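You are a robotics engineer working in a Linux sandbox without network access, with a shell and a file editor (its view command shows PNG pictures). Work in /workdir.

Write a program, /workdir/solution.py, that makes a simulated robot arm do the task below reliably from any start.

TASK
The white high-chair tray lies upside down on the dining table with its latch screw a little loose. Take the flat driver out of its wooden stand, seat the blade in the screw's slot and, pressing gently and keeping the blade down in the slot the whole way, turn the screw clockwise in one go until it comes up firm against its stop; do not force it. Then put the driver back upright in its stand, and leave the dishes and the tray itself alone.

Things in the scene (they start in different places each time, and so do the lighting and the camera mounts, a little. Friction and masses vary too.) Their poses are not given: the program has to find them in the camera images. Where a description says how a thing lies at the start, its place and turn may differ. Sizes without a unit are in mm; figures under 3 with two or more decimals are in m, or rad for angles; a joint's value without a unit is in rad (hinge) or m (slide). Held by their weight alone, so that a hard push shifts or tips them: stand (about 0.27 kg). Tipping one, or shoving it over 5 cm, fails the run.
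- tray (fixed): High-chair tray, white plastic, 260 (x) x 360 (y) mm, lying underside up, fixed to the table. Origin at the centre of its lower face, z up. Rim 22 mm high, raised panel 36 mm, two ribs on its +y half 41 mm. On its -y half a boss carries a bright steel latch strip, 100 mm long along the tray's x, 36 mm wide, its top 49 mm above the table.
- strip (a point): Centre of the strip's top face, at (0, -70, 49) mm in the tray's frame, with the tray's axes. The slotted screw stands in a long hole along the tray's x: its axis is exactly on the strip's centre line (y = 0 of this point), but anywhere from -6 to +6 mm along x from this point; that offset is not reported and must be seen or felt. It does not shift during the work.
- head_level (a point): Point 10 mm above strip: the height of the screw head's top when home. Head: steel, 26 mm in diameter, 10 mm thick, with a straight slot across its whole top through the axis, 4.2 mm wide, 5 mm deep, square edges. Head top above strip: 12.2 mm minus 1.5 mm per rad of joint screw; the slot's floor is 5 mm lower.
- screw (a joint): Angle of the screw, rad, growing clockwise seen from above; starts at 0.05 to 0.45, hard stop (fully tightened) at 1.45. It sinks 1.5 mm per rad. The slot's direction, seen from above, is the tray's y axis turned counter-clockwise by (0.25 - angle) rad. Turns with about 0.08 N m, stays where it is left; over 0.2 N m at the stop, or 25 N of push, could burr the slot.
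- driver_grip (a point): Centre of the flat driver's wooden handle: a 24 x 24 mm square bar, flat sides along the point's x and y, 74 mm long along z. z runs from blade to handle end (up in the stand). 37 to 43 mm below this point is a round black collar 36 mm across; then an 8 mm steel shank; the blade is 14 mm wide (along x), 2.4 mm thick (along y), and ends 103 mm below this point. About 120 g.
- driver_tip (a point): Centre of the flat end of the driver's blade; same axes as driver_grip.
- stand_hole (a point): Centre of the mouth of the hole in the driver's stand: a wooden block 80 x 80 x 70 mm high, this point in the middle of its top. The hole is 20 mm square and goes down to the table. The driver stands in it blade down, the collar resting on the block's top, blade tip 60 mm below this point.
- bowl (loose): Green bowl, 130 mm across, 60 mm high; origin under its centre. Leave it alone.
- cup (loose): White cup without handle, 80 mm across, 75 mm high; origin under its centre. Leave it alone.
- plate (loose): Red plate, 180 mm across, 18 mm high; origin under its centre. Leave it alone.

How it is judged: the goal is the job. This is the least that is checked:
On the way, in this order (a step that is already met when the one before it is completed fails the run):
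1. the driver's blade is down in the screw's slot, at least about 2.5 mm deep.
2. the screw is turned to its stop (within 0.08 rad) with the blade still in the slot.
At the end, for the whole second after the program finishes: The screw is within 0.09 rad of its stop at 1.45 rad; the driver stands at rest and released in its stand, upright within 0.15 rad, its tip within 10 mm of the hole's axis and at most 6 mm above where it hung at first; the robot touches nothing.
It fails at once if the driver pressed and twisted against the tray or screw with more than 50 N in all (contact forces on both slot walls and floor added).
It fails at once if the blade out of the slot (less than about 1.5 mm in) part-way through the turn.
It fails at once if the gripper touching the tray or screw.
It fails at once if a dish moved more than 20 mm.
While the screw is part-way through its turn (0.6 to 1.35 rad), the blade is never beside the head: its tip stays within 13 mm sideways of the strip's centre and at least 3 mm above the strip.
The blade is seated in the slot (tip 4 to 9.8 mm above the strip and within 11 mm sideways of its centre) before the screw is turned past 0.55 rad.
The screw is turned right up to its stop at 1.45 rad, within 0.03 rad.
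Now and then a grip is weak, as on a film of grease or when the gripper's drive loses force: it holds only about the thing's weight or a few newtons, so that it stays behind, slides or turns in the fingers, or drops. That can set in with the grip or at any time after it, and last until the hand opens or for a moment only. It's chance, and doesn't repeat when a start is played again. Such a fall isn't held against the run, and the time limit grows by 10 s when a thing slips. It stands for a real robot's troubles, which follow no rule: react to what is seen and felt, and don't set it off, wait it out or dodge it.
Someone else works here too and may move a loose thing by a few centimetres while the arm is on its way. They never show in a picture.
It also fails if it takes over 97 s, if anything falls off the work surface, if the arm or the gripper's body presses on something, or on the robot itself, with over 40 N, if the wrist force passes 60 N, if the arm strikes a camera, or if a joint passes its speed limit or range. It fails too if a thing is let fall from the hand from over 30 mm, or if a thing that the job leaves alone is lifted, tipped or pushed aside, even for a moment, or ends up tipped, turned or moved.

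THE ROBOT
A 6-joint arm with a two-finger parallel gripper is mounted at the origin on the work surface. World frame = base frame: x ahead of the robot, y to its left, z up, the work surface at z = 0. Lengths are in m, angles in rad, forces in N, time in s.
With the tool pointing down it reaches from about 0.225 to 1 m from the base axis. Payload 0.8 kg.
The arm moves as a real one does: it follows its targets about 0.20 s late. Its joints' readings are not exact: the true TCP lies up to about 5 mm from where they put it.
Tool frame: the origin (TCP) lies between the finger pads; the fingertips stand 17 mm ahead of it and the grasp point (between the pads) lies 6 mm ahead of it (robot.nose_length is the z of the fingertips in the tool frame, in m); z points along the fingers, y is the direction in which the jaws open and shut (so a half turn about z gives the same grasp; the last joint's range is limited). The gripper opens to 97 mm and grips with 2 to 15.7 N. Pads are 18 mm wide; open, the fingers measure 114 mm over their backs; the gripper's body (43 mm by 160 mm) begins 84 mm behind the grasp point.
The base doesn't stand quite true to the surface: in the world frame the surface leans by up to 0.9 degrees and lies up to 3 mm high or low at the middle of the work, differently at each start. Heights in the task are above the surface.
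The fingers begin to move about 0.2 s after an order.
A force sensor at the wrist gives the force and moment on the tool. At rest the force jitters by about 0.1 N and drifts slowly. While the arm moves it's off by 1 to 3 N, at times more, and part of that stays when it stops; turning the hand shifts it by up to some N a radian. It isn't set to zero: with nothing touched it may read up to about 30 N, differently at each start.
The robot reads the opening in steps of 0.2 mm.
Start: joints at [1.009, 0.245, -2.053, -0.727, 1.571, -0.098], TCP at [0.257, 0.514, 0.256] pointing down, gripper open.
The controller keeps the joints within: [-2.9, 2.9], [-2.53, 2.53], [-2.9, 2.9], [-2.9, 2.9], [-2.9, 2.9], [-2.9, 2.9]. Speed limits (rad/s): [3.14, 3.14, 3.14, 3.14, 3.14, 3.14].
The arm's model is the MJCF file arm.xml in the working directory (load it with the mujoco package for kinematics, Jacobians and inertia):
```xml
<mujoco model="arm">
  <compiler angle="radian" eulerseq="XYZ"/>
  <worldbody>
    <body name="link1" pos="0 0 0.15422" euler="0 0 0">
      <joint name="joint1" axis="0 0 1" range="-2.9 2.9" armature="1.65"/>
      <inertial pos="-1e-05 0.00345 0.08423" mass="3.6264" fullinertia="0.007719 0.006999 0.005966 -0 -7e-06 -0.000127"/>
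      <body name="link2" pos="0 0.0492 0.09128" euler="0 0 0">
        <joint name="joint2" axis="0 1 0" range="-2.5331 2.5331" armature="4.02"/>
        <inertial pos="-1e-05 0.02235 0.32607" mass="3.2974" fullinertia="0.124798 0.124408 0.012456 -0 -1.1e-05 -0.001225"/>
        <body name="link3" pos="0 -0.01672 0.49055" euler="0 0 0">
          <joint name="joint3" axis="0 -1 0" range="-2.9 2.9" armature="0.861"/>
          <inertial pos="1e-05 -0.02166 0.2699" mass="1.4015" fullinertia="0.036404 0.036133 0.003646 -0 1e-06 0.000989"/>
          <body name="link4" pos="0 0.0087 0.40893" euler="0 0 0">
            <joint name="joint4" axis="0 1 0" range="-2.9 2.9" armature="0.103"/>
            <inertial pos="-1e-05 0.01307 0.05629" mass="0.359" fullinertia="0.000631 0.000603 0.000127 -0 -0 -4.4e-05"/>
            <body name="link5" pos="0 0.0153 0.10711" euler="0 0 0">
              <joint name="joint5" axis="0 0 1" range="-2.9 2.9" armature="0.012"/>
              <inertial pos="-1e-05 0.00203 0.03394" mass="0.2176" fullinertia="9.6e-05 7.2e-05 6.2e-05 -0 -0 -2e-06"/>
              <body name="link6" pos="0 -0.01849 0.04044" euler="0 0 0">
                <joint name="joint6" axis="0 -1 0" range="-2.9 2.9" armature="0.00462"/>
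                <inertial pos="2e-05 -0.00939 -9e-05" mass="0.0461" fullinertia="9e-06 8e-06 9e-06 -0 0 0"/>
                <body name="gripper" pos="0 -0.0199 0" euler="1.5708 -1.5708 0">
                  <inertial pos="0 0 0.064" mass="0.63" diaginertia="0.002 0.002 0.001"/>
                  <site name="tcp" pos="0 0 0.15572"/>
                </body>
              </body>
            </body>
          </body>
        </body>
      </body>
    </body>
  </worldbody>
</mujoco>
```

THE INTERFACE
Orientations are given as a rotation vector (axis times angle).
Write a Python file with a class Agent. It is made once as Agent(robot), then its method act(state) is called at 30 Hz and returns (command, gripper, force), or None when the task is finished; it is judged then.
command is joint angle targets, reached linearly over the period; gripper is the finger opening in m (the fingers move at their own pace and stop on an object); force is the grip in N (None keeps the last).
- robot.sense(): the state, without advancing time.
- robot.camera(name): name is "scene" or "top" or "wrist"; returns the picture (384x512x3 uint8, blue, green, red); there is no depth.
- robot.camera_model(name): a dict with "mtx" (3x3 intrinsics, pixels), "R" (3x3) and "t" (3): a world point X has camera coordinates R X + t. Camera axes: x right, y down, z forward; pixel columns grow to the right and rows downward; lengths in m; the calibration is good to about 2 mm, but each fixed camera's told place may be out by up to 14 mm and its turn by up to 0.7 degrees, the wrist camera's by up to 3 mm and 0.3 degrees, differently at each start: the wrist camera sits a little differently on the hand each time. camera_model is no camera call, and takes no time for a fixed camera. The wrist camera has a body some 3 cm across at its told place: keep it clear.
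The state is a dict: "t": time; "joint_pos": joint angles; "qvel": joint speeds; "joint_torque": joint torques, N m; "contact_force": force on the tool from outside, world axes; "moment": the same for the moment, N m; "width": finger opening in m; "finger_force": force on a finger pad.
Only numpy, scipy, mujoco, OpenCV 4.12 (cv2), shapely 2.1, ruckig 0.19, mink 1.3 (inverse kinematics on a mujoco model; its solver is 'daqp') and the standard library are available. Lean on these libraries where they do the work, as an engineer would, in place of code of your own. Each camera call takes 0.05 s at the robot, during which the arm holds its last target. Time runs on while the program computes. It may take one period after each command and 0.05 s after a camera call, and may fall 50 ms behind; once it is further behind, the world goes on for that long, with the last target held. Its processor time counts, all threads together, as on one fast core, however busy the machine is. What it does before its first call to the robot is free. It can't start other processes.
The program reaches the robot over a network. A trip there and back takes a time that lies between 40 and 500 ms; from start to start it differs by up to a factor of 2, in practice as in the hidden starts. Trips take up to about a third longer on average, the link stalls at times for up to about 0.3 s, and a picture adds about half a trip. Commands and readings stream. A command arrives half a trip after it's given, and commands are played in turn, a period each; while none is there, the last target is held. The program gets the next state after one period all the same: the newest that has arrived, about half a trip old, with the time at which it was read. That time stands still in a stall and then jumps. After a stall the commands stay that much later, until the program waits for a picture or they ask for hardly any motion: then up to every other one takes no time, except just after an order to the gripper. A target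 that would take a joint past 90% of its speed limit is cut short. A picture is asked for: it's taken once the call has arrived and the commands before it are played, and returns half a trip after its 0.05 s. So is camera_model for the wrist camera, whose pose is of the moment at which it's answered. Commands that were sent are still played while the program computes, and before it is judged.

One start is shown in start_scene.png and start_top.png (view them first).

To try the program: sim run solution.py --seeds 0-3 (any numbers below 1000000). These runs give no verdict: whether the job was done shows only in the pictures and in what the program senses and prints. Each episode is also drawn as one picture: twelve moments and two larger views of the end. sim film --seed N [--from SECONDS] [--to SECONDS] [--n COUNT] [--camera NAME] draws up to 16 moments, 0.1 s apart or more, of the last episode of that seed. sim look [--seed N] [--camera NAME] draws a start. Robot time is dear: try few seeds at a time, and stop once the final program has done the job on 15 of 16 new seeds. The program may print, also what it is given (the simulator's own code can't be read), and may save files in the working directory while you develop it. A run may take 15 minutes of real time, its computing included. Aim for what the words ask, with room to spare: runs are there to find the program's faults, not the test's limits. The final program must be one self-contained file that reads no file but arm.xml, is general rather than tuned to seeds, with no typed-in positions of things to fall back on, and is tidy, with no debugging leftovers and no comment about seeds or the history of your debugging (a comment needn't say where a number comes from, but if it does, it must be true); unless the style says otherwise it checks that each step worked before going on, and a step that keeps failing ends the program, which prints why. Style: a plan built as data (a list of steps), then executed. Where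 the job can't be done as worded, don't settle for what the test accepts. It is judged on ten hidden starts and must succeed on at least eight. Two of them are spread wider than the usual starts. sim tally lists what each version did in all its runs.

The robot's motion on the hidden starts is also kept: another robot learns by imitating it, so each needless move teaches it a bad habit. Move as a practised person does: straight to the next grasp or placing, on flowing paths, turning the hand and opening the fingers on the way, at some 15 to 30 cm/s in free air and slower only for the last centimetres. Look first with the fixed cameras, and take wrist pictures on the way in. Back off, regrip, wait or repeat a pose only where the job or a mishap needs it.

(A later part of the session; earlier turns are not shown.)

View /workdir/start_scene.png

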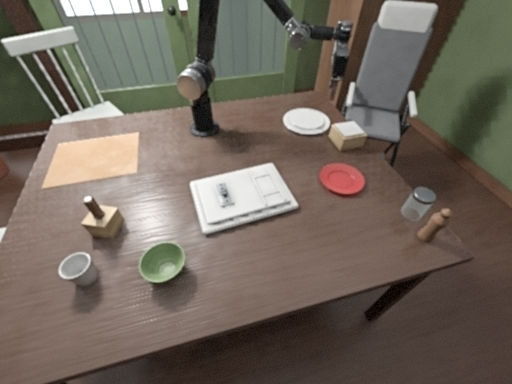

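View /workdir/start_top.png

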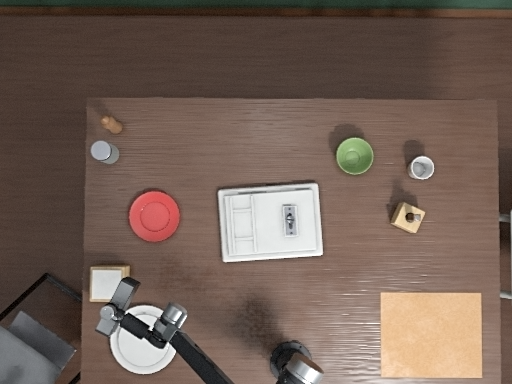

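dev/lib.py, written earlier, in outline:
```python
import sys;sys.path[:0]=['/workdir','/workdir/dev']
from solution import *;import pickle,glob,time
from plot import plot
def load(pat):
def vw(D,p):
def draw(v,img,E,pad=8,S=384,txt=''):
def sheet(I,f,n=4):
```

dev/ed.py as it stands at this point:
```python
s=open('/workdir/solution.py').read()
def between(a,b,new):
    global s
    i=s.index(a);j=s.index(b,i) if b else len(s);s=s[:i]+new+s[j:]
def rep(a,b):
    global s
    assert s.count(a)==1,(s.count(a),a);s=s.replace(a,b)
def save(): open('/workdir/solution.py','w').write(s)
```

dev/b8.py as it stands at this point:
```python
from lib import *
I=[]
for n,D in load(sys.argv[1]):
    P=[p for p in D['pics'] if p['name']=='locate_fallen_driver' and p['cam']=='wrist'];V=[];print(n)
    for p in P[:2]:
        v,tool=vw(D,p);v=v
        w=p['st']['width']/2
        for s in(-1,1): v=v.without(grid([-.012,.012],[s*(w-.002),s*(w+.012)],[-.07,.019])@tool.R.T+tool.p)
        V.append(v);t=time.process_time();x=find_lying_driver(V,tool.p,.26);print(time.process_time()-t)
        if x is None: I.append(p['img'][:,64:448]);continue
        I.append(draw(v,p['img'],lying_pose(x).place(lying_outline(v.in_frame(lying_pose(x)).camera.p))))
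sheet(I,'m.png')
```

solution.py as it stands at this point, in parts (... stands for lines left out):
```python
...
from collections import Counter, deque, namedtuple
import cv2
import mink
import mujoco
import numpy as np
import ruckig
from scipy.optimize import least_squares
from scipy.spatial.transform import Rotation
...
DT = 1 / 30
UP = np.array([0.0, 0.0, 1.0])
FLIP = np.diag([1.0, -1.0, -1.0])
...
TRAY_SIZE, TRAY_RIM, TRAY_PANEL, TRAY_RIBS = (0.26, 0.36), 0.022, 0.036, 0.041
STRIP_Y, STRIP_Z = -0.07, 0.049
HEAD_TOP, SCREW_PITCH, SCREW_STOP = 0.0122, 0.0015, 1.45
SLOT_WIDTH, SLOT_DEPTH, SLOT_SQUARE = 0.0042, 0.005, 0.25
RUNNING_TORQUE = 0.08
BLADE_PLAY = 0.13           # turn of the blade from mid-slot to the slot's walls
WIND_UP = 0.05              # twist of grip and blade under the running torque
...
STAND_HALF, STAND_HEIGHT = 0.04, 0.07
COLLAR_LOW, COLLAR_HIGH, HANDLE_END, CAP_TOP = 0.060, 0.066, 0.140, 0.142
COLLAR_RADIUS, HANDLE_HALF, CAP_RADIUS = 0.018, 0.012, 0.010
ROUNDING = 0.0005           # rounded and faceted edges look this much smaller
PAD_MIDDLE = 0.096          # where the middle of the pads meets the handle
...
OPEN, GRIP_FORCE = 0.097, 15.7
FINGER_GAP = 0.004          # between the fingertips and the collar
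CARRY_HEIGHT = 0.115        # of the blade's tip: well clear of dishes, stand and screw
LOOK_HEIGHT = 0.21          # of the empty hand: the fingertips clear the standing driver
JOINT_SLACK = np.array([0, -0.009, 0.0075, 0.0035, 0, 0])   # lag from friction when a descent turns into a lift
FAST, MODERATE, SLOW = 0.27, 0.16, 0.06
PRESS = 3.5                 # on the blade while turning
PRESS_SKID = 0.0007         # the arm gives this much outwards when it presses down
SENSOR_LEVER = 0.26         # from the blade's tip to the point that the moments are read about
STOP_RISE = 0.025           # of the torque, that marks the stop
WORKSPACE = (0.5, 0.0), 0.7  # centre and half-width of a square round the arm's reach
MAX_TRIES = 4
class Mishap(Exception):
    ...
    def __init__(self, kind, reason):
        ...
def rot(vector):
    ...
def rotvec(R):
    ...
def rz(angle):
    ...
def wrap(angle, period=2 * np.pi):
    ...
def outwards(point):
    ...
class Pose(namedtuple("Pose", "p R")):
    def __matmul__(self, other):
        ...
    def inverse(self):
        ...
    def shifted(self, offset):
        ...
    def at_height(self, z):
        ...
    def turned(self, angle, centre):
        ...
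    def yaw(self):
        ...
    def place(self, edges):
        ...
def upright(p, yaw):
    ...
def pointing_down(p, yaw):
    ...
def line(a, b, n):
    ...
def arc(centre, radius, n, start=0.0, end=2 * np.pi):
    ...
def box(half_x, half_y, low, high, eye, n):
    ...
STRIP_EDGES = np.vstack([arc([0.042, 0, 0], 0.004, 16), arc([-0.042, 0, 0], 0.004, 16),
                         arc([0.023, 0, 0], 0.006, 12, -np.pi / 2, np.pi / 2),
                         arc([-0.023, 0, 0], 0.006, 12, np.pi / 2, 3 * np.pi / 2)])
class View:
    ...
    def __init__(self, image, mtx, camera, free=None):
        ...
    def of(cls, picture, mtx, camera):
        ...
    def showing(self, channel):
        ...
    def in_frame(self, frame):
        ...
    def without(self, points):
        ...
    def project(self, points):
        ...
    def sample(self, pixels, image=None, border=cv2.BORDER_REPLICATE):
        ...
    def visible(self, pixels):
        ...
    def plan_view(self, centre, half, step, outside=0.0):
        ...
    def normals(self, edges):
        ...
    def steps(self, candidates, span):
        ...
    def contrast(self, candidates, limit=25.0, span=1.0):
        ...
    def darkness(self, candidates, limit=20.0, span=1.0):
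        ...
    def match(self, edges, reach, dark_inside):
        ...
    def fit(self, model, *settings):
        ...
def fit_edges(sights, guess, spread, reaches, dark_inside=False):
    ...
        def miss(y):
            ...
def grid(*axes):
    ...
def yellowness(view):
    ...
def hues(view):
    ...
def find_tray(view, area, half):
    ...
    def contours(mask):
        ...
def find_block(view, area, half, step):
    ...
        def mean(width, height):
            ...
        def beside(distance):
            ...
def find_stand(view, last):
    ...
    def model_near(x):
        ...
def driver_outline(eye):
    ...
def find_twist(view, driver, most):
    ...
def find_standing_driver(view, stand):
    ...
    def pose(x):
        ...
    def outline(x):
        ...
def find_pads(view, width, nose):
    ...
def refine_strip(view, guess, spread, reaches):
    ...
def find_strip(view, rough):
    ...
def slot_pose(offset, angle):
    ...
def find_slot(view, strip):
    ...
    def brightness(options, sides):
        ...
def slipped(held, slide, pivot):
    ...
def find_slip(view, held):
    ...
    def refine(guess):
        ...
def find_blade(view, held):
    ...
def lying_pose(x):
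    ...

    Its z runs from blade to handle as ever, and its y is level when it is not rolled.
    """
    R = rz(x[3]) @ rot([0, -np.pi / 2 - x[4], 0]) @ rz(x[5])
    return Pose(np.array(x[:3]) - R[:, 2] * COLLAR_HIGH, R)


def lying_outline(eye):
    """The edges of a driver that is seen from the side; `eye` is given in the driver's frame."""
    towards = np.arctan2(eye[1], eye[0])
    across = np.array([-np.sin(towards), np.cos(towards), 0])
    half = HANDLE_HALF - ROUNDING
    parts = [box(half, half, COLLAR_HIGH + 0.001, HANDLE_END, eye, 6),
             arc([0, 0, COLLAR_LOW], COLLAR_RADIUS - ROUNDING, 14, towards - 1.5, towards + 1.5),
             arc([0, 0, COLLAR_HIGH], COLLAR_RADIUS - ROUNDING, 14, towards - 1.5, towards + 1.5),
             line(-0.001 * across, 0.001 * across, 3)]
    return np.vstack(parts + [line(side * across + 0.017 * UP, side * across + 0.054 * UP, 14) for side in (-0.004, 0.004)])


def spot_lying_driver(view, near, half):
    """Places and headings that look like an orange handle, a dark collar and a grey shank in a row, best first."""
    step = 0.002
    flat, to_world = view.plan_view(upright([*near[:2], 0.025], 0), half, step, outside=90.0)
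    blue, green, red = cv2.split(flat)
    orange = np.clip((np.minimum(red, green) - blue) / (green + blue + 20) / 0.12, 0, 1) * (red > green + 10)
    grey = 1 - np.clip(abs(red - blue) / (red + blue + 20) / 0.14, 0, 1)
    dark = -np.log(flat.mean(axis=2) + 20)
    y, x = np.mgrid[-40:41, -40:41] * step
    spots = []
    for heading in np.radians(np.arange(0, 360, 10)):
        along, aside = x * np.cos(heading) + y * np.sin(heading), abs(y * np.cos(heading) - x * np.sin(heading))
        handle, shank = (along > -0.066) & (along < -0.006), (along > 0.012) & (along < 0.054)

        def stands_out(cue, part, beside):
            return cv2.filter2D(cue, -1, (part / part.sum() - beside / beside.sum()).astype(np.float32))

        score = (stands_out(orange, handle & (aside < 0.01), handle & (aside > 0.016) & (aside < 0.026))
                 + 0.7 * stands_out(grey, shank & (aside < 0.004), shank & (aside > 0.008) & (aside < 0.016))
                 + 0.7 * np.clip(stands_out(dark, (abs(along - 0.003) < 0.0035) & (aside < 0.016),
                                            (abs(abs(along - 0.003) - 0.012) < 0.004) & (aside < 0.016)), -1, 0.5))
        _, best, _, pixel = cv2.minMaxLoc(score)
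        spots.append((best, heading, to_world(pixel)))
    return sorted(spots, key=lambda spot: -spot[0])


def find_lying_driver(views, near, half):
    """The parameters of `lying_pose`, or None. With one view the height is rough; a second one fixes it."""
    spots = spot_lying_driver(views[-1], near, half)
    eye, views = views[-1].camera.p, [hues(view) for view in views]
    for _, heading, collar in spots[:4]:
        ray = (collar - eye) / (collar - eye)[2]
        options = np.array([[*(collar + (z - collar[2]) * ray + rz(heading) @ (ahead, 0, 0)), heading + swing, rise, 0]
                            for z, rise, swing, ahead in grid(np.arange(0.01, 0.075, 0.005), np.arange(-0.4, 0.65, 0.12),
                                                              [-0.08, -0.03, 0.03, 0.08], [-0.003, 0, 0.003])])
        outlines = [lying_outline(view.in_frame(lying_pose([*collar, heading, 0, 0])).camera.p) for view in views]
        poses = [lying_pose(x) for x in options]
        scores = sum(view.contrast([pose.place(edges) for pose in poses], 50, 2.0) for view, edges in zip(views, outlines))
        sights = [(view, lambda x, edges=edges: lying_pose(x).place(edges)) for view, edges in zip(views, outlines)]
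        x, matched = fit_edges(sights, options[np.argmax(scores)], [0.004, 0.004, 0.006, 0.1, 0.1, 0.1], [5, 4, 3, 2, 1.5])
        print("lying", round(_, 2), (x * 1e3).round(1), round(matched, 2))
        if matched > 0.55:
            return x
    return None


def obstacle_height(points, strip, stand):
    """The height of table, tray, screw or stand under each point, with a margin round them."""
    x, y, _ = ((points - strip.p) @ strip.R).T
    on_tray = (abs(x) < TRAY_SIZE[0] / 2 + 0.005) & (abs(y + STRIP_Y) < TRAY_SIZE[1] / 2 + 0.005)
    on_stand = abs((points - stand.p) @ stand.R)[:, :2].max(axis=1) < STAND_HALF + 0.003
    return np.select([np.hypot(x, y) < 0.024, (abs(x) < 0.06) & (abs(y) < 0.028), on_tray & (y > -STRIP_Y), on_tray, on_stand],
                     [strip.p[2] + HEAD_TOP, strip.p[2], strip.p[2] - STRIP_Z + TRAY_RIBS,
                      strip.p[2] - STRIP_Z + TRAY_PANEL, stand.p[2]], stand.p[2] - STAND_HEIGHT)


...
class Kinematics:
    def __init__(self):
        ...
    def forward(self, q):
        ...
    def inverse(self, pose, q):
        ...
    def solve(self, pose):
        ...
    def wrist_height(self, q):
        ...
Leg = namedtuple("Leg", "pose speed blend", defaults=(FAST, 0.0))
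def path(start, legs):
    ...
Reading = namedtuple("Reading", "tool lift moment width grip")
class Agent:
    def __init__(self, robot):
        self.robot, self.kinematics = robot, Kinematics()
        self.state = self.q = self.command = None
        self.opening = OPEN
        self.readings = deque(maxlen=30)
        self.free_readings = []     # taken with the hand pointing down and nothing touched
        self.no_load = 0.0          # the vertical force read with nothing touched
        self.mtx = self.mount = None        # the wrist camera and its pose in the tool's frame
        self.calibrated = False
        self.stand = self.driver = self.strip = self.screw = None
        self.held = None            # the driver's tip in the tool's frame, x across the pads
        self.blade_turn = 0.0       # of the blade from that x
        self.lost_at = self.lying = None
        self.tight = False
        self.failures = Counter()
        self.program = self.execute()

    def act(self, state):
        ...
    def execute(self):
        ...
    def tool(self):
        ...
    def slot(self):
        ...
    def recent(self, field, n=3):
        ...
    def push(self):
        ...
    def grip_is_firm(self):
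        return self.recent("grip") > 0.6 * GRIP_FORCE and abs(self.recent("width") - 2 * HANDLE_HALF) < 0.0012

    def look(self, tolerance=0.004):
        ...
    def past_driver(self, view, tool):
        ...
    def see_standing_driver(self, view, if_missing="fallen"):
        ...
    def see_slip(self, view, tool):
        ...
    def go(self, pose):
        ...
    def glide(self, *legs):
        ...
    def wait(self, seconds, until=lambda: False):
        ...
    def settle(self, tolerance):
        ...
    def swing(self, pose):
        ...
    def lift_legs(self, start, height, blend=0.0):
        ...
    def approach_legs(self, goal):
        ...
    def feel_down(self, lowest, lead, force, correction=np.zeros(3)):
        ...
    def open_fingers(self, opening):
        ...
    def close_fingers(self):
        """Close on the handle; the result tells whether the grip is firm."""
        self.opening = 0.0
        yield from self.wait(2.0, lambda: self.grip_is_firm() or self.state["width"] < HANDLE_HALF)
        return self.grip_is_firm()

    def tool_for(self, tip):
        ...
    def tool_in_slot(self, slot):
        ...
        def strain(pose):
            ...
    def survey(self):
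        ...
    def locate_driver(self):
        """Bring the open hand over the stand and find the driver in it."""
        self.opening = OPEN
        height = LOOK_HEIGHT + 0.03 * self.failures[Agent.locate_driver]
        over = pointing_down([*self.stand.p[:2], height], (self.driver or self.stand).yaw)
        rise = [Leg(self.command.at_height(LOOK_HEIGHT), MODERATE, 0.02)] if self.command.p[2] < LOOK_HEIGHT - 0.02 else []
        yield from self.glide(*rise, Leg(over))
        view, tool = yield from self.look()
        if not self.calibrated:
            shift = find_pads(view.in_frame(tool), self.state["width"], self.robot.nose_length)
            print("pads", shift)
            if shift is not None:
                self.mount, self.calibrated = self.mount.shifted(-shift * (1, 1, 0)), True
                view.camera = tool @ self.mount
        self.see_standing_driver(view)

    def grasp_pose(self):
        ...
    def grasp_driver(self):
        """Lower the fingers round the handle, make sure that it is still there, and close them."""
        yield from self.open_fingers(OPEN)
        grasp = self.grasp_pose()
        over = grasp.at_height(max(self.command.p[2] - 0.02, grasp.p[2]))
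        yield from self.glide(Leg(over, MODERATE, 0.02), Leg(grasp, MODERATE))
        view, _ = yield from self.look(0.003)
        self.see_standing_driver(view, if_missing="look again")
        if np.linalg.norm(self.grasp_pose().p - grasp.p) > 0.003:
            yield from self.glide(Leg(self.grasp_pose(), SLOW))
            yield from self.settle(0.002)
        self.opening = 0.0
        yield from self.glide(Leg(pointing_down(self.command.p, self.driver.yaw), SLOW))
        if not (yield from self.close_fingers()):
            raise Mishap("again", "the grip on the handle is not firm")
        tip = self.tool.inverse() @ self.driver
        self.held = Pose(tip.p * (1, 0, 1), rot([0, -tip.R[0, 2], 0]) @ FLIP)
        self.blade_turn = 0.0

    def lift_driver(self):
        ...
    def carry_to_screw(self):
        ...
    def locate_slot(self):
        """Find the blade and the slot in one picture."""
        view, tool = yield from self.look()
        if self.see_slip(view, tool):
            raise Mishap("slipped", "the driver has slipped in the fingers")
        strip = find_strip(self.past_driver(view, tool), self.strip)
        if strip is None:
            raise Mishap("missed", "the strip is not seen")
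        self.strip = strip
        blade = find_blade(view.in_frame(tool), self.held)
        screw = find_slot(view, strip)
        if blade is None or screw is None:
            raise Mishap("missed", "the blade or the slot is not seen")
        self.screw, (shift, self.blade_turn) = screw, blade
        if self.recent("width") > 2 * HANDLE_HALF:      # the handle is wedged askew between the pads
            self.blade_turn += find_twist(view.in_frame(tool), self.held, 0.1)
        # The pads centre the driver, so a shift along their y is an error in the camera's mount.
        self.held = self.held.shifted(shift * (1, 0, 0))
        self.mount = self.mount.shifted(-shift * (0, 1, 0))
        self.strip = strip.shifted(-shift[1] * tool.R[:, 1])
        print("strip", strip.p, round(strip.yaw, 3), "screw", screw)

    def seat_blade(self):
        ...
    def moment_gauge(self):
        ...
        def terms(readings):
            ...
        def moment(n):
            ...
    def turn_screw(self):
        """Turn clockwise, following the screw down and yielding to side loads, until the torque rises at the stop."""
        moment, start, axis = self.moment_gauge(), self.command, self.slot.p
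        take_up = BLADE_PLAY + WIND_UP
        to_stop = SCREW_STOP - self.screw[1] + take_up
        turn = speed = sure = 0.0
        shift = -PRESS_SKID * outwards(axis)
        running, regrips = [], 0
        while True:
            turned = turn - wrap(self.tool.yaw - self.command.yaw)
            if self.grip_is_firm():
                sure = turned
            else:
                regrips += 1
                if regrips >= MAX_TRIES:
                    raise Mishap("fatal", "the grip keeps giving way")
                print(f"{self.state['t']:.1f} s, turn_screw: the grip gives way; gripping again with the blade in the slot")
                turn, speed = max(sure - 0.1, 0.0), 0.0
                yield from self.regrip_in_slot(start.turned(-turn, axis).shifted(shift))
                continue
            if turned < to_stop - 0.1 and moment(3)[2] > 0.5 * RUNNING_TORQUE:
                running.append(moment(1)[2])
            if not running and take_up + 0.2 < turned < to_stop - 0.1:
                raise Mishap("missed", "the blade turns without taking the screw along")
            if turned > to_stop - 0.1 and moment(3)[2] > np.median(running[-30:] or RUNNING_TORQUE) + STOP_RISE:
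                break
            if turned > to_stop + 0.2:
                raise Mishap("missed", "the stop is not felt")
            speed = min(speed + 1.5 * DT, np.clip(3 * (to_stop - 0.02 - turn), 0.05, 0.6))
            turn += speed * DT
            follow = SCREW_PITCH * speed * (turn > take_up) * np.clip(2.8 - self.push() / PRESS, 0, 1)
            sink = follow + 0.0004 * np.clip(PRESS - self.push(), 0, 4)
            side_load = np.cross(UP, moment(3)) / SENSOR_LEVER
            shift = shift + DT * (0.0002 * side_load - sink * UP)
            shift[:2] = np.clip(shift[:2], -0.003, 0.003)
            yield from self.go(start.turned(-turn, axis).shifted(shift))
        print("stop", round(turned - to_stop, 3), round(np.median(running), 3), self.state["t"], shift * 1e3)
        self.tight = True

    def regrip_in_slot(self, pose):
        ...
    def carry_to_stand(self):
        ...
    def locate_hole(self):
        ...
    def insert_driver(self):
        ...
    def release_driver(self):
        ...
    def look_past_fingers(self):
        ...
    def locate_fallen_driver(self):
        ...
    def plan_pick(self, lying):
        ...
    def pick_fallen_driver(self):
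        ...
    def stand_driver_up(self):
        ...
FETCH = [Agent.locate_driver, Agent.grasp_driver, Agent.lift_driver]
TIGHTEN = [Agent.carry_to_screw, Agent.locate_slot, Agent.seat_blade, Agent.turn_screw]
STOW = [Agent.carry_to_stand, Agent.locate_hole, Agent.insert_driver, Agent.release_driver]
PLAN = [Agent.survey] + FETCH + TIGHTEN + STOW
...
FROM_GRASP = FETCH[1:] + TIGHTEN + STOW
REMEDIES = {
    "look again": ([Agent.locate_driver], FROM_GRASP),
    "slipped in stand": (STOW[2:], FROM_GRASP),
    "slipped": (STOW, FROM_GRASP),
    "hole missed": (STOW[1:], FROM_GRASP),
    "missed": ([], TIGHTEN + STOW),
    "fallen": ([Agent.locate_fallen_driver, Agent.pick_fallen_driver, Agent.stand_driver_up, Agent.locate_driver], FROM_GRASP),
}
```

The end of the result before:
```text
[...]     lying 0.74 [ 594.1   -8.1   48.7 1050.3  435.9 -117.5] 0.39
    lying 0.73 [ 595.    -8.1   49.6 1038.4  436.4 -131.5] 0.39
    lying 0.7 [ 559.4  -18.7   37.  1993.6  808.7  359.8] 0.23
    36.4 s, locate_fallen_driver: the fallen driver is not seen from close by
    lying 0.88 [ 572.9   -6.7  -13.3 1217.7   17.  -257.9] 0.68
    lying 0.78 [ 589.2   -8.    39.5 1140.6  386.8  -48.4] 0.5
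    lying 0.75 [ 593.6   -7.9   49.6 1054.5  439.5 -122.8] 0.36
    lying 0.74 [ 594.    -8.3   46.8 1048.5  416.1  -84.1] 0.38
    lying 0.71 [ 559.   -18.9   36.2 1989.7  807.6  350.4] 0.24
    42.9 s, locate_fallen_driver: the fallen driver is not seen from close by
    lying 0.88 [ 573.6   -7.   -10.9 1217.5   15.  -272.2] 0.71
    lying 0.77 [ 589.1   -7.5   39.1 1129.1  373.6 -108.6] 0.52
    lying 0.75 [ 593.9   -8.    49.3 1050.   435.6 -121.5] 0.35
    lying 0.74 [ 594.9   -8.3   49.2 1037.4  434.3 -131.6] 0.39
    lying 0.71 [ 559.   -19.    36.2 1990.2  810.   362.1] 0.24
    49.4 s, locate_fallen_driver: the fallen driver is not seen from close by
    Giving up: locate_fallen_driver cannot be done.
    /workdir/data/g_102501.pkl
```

```bash
cd /workdir; cat > dev/b21.py <<'E'
from lib import *
n,D=next(load('g_102501'));P=[p for p in D['pics'] if 'fallen' in p['name']][:2];I=[]
for p,x in zip(P,([.576,-.0069,-.0051,1.2295,.05,-.11],[.5897,-.0078,.0397,1.1486,.385,0])):
    v,_=vw(D,p);I.append(draw(v,p['img'],lying_pose(x).place(lying_outline(v.in_frame(lying_pose(x)).camera.p)),40,S=750))
n,D=next(load('g_98158'));cv2.imwrite('m.png',np.vstack([np.hstack(I),traces(D,15,28,110)]))
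E
python dev/b21.py
```

View /workdir/m.png

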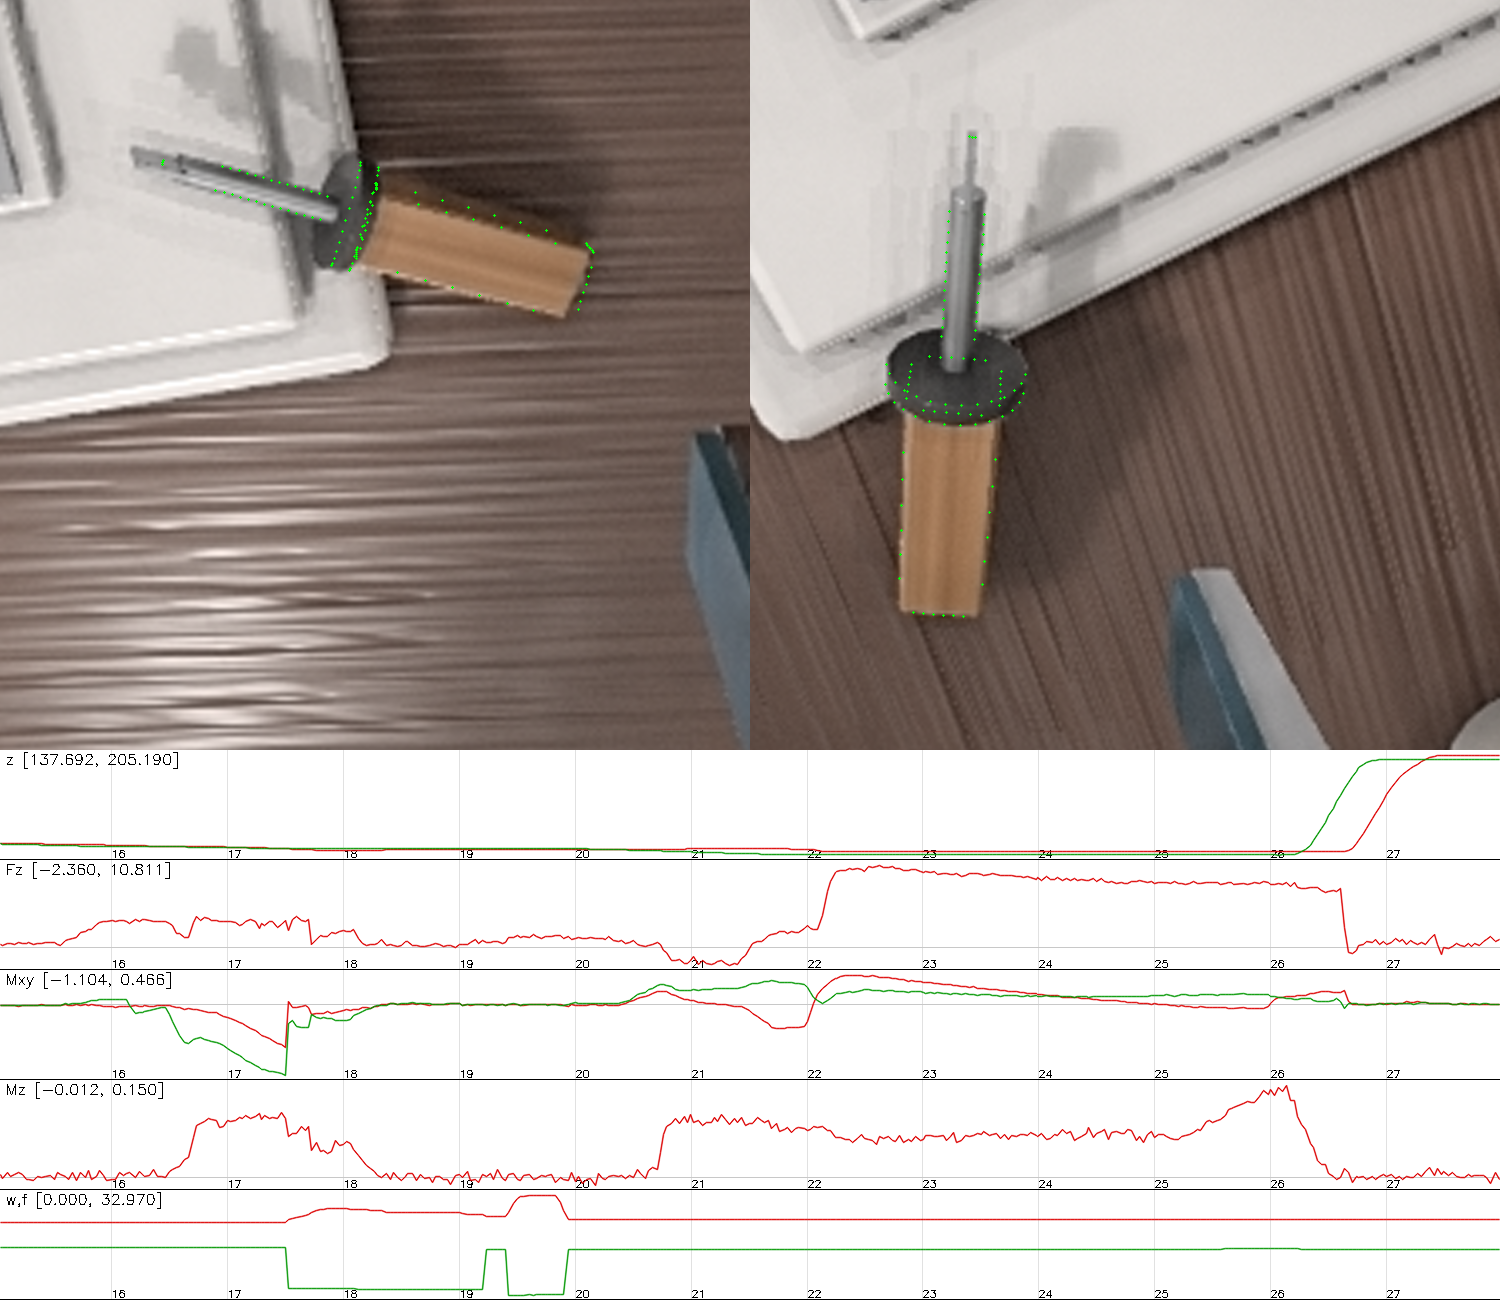

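```bash
cd /workdir; cat > dev/edit11.py <<'E'
from ed import *
between("def lying_outline","def spot_lying",'''def lying_outline(eye):
    """The edges of a driver that is seen from the side; `eye` is given in the driver's frame."""
    towards = np.arctan2(eye[1], eye[0])
    across = np.array([-np.sin(towards), np.cos(towards), 0])
    half, radius = HANDLE_HALF - ROUNDING, COLLAR_RADIUS - ROUNDING
    edges = np.vstack([box(half, half, COLLAR_HIGH + 0.001, HANDLE_END, eye, 8), line(-0.001 * across, 0.001 * across, 3)]
                      + [line(y * across + 0.017 * UP, y * across + 0.054 * UP, 14) for y in (-0.004, 0.004)])
    sight = eye - edges[:, :3]
    share = ((COLLAR_LOW + COLLAR_HIGH) / 2 - edges[:, 2]) / sight[:, 2]
    behind_collar = (share > 0) & (np.linalg.norm((edges[:, :3] + share[:, None] * sight)[:, :2], axis=1) < radius + 0.002)
    rims = [arc([0, 0, z], radius, 14, towards - 1.5, towards + 1.5) for z in (COLLAR_LOW, COLLAR_HIGH)]
    if eye[2] < 0:
        rims.append(arc([0, 0, COLLAR_LOW], radius, 12, towards + 1.7, towards + 4.6))
    return np.vstack([edges[~behind_collar]] + rims)


''')
between("    for _, heading, collar in spots[:4]:","def obstacle_height",'''
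    def outlines(x):
        return [lying_outline(view.in_frame(lying_pose(x)).camera.p) for view in views]

    for _, heading, collar in spots[:3]:
        ray, starts = (collar - eye) / (collar - eye)[2], []
        for rise in np.arange(-0.4, 0.75, 0.12):
            options = [[*(collar + (z - collar[2]) * ray + rz(heading) @ (ahead, 0, 0)), heading + swing, rise, 0]
                       for z, swing, ahead in grid(np.arange(0.01, 0.075, 0.005), [-0.09, -0.03, 0.03, 0.09],
                                                   [-0.006, -0.003, 0, 0.003])]
            poses = [lying_pose(x) for x in options]
            scores = sum(view.contrast([pose.place(edges) for pose in poses], 50, 2.0)
                         for view, edges in zip(views, outlines([*collar, heading, rise, 0])))
            starts.append((scores.max(), options[np.argmax(scores)]))
        fits = []
        for _, x in sorted(starts)[-3:]:
            sights = [(view, lambda x, edges=edges: lying_pose(x).place(edges)) for view, edges in zip(views, outlines(x))]
            fits.append(fit_edges(sights, x, [0.004, 0.004, 0.006, 0.1, 0.1, 0.1], [5, 3, 2, 1.5]))
        x, matched = max(fits, key=lambda fit: fit[1])
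        print("lying", (x * 1e3).round(1), round(matched, 2))
        if matched > 0.52:
            return x
    return None


''')
rep('''        return self.recent("grip") > 0.6 * GRIP_FORCE and abs(self.recent("width") - 2 * HANDLE_HALF) < 0.0012
''','''        return self.recent("grip") > 0.6 * GRIP_FORCE and 2 * HANDLE_HALF - 0.0012 < self.recent("width") < self.widest
''')
rep('''        self.opening = 0.0
        yield from self.wait(2.0, lambda: self.grip_is_firm() or self.state["width"] < HANDLE_HALF)
        return self.grip_is_firm()
''','''        self.opening, self.widest = 0.0, 2 * HANDLE_HALF + 0.002
        yield from self.wait(2.0, lambda: self.grip_is_firm() or self.state["width"] < HANDLE_HALF)
        if not self.grip_is_firm():
            return False
        self.widest = self.recent("width") + 0.0013
        return True
''')
rep("        self.opening = OPEN\n        self.readings","        self.opening = OPEN\n        self.widest = 0.0           # beyond this opening the handle has turned in the fingers\n        self.readings")
rep("self.held, 0.1)","self.held, 0.18)")
rep("max(sure - 0.1, 0.0), 0.0","max(sure - take_up, 0.0), 0.0")
rep("turned > to_stop + 0.2:","turned > to_stop + 0.3:")
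save()
E
(cd dev; python edit11.py); cat > dev/b8.py <<'E'
from lib import *
for n,D in [x for a in sys.argv[1:] for x in load(a)]:
    P=[p for p in D['pics'] if 'fallen' in p['name'] and p['cam']=='wrist'][:5];V=[];print(n)
    for p in P:
        v,tool=vw(D,p);w=p['st']['width']/2
        for s in(-1,1): v=v.without(grid([-.012,.012],[s*(w-.002),s*(w+.012)],[-.07,.019])@tool.R.T+tool.p)
        t=time.process_time();x=find_lying_driver(V[-1:]+[v],x0 if V else tool.p,.1 if V else .26);print('     ',x is not None,round(time.process_time()-t,2))
        if x is not None: V.append(v);x0=x
E
python dev/b8.py g_1025 e_ d_77
```

```text
g_102501
lying [ 572.1   -5.9  -12.3 1239.1   28.8 -250.4] 0.7
      True 0.9
lying [ 589.6   -8.3   39.  1155.7  346.6   14.4] 0.63
      True 0.61
lying [ 589.3   -9.1   38.8 1152.2  395.7   36.9] 0.64
      True 0.64
lying [ 589.4   -8.2   38.5 1151.7  340.4  -10.1] 0.65
      True 0.63
lying [ 589.6   -8.4   38.2 1157.   379.3   60.8] 0.62
      True 0.64
e_109226
lying [ 430.  -254.8   10.5 4858.3  -22.2  179.9] 0.77
      True 0.84
lying [ 432.1 -255.3   16.7 4859.3   63.4   25.7] 0.77
      True 0.61
lying [ 432.1 -255.    13.7 4857.9  113.7    9.8] 0.75
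      True 0.61
e_113817
lying [ 629.5 -132.3   46.4 4581.1   44.8  147.8] 0.75
      True 0.8
lying [ 629.2 -132.8   44.3 4599.1   73.2  172.4] 0.75
      True 0.58
lying [ 630.2 -131.3   44.9 4567.6    4.9   24.6] 0.71
      True 0.65
lying [ 630.6 -130.5   43.2 4564.8   -5.9  -14.2] 0.82
      True 0.62
e_113940
lying [ 697.6 -190.2   25.3 1588.1 1101.8  212.1] 0.2
lying [ 693.  -194.    72.7 1565.6  783.1  549.2] 0.2
lying [ 717.7 -169.    66.7 3398.1  633.4   96.4] 0.33
      False 1.39
lying [ 454.3 -238.4   14.8   99.5   45.2   57.1] 0.74
      True 0.82
lying [ 524.9 -231.2   26.  3081.2  115.8 -247. ] 0.31
lying [ 478.  -246.7   66.9 1046.3 -184.   -49.5] 0.09
lying [ 449.5 -274.8   51.2 3816.2  260.5  -30.8] 0.16
      False 1.44
lying [ 457.5 -235.3   21.7  108.2   77.9   36.2] 0.68
      True 0.6
lying [ 456.4 -234.9   19.1  109.3   79.5   35.3] 0.75
      True 0.59
e_77005
lying [ 515.1 -264.3   14.7 3803.9   81.3    8.1] 0.77
      True 0.85
lying [ 515.4 -264.6   18.2 3804.   101.1   50.8] 0.74
      True 0.59
lying [ 516.4 -264.4   15.3 3803.1   87.6   52.8] 0.85
      True 0.56
e_98211
lying [ 557.1 -112.9   28.6 5098.5   29.8   52.9] 0.81
      True 0.78
lying [ 556.9 -113.5   21.5 5098.9   69.1   19.9] 0.81
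      True 0.59
lying [ 556.8 -113.    17.5 5100.6  103.4   -0.7] 0.82
      True 0.62
d_77005
lying [ 479.1 -272.6   26.5 4421.9  349.5    2.6] 0.82
      True 0.9
lying [ 481.6 -269.4   39.3 4434.   357.3   60. ] 0.75
      True 0.63
```

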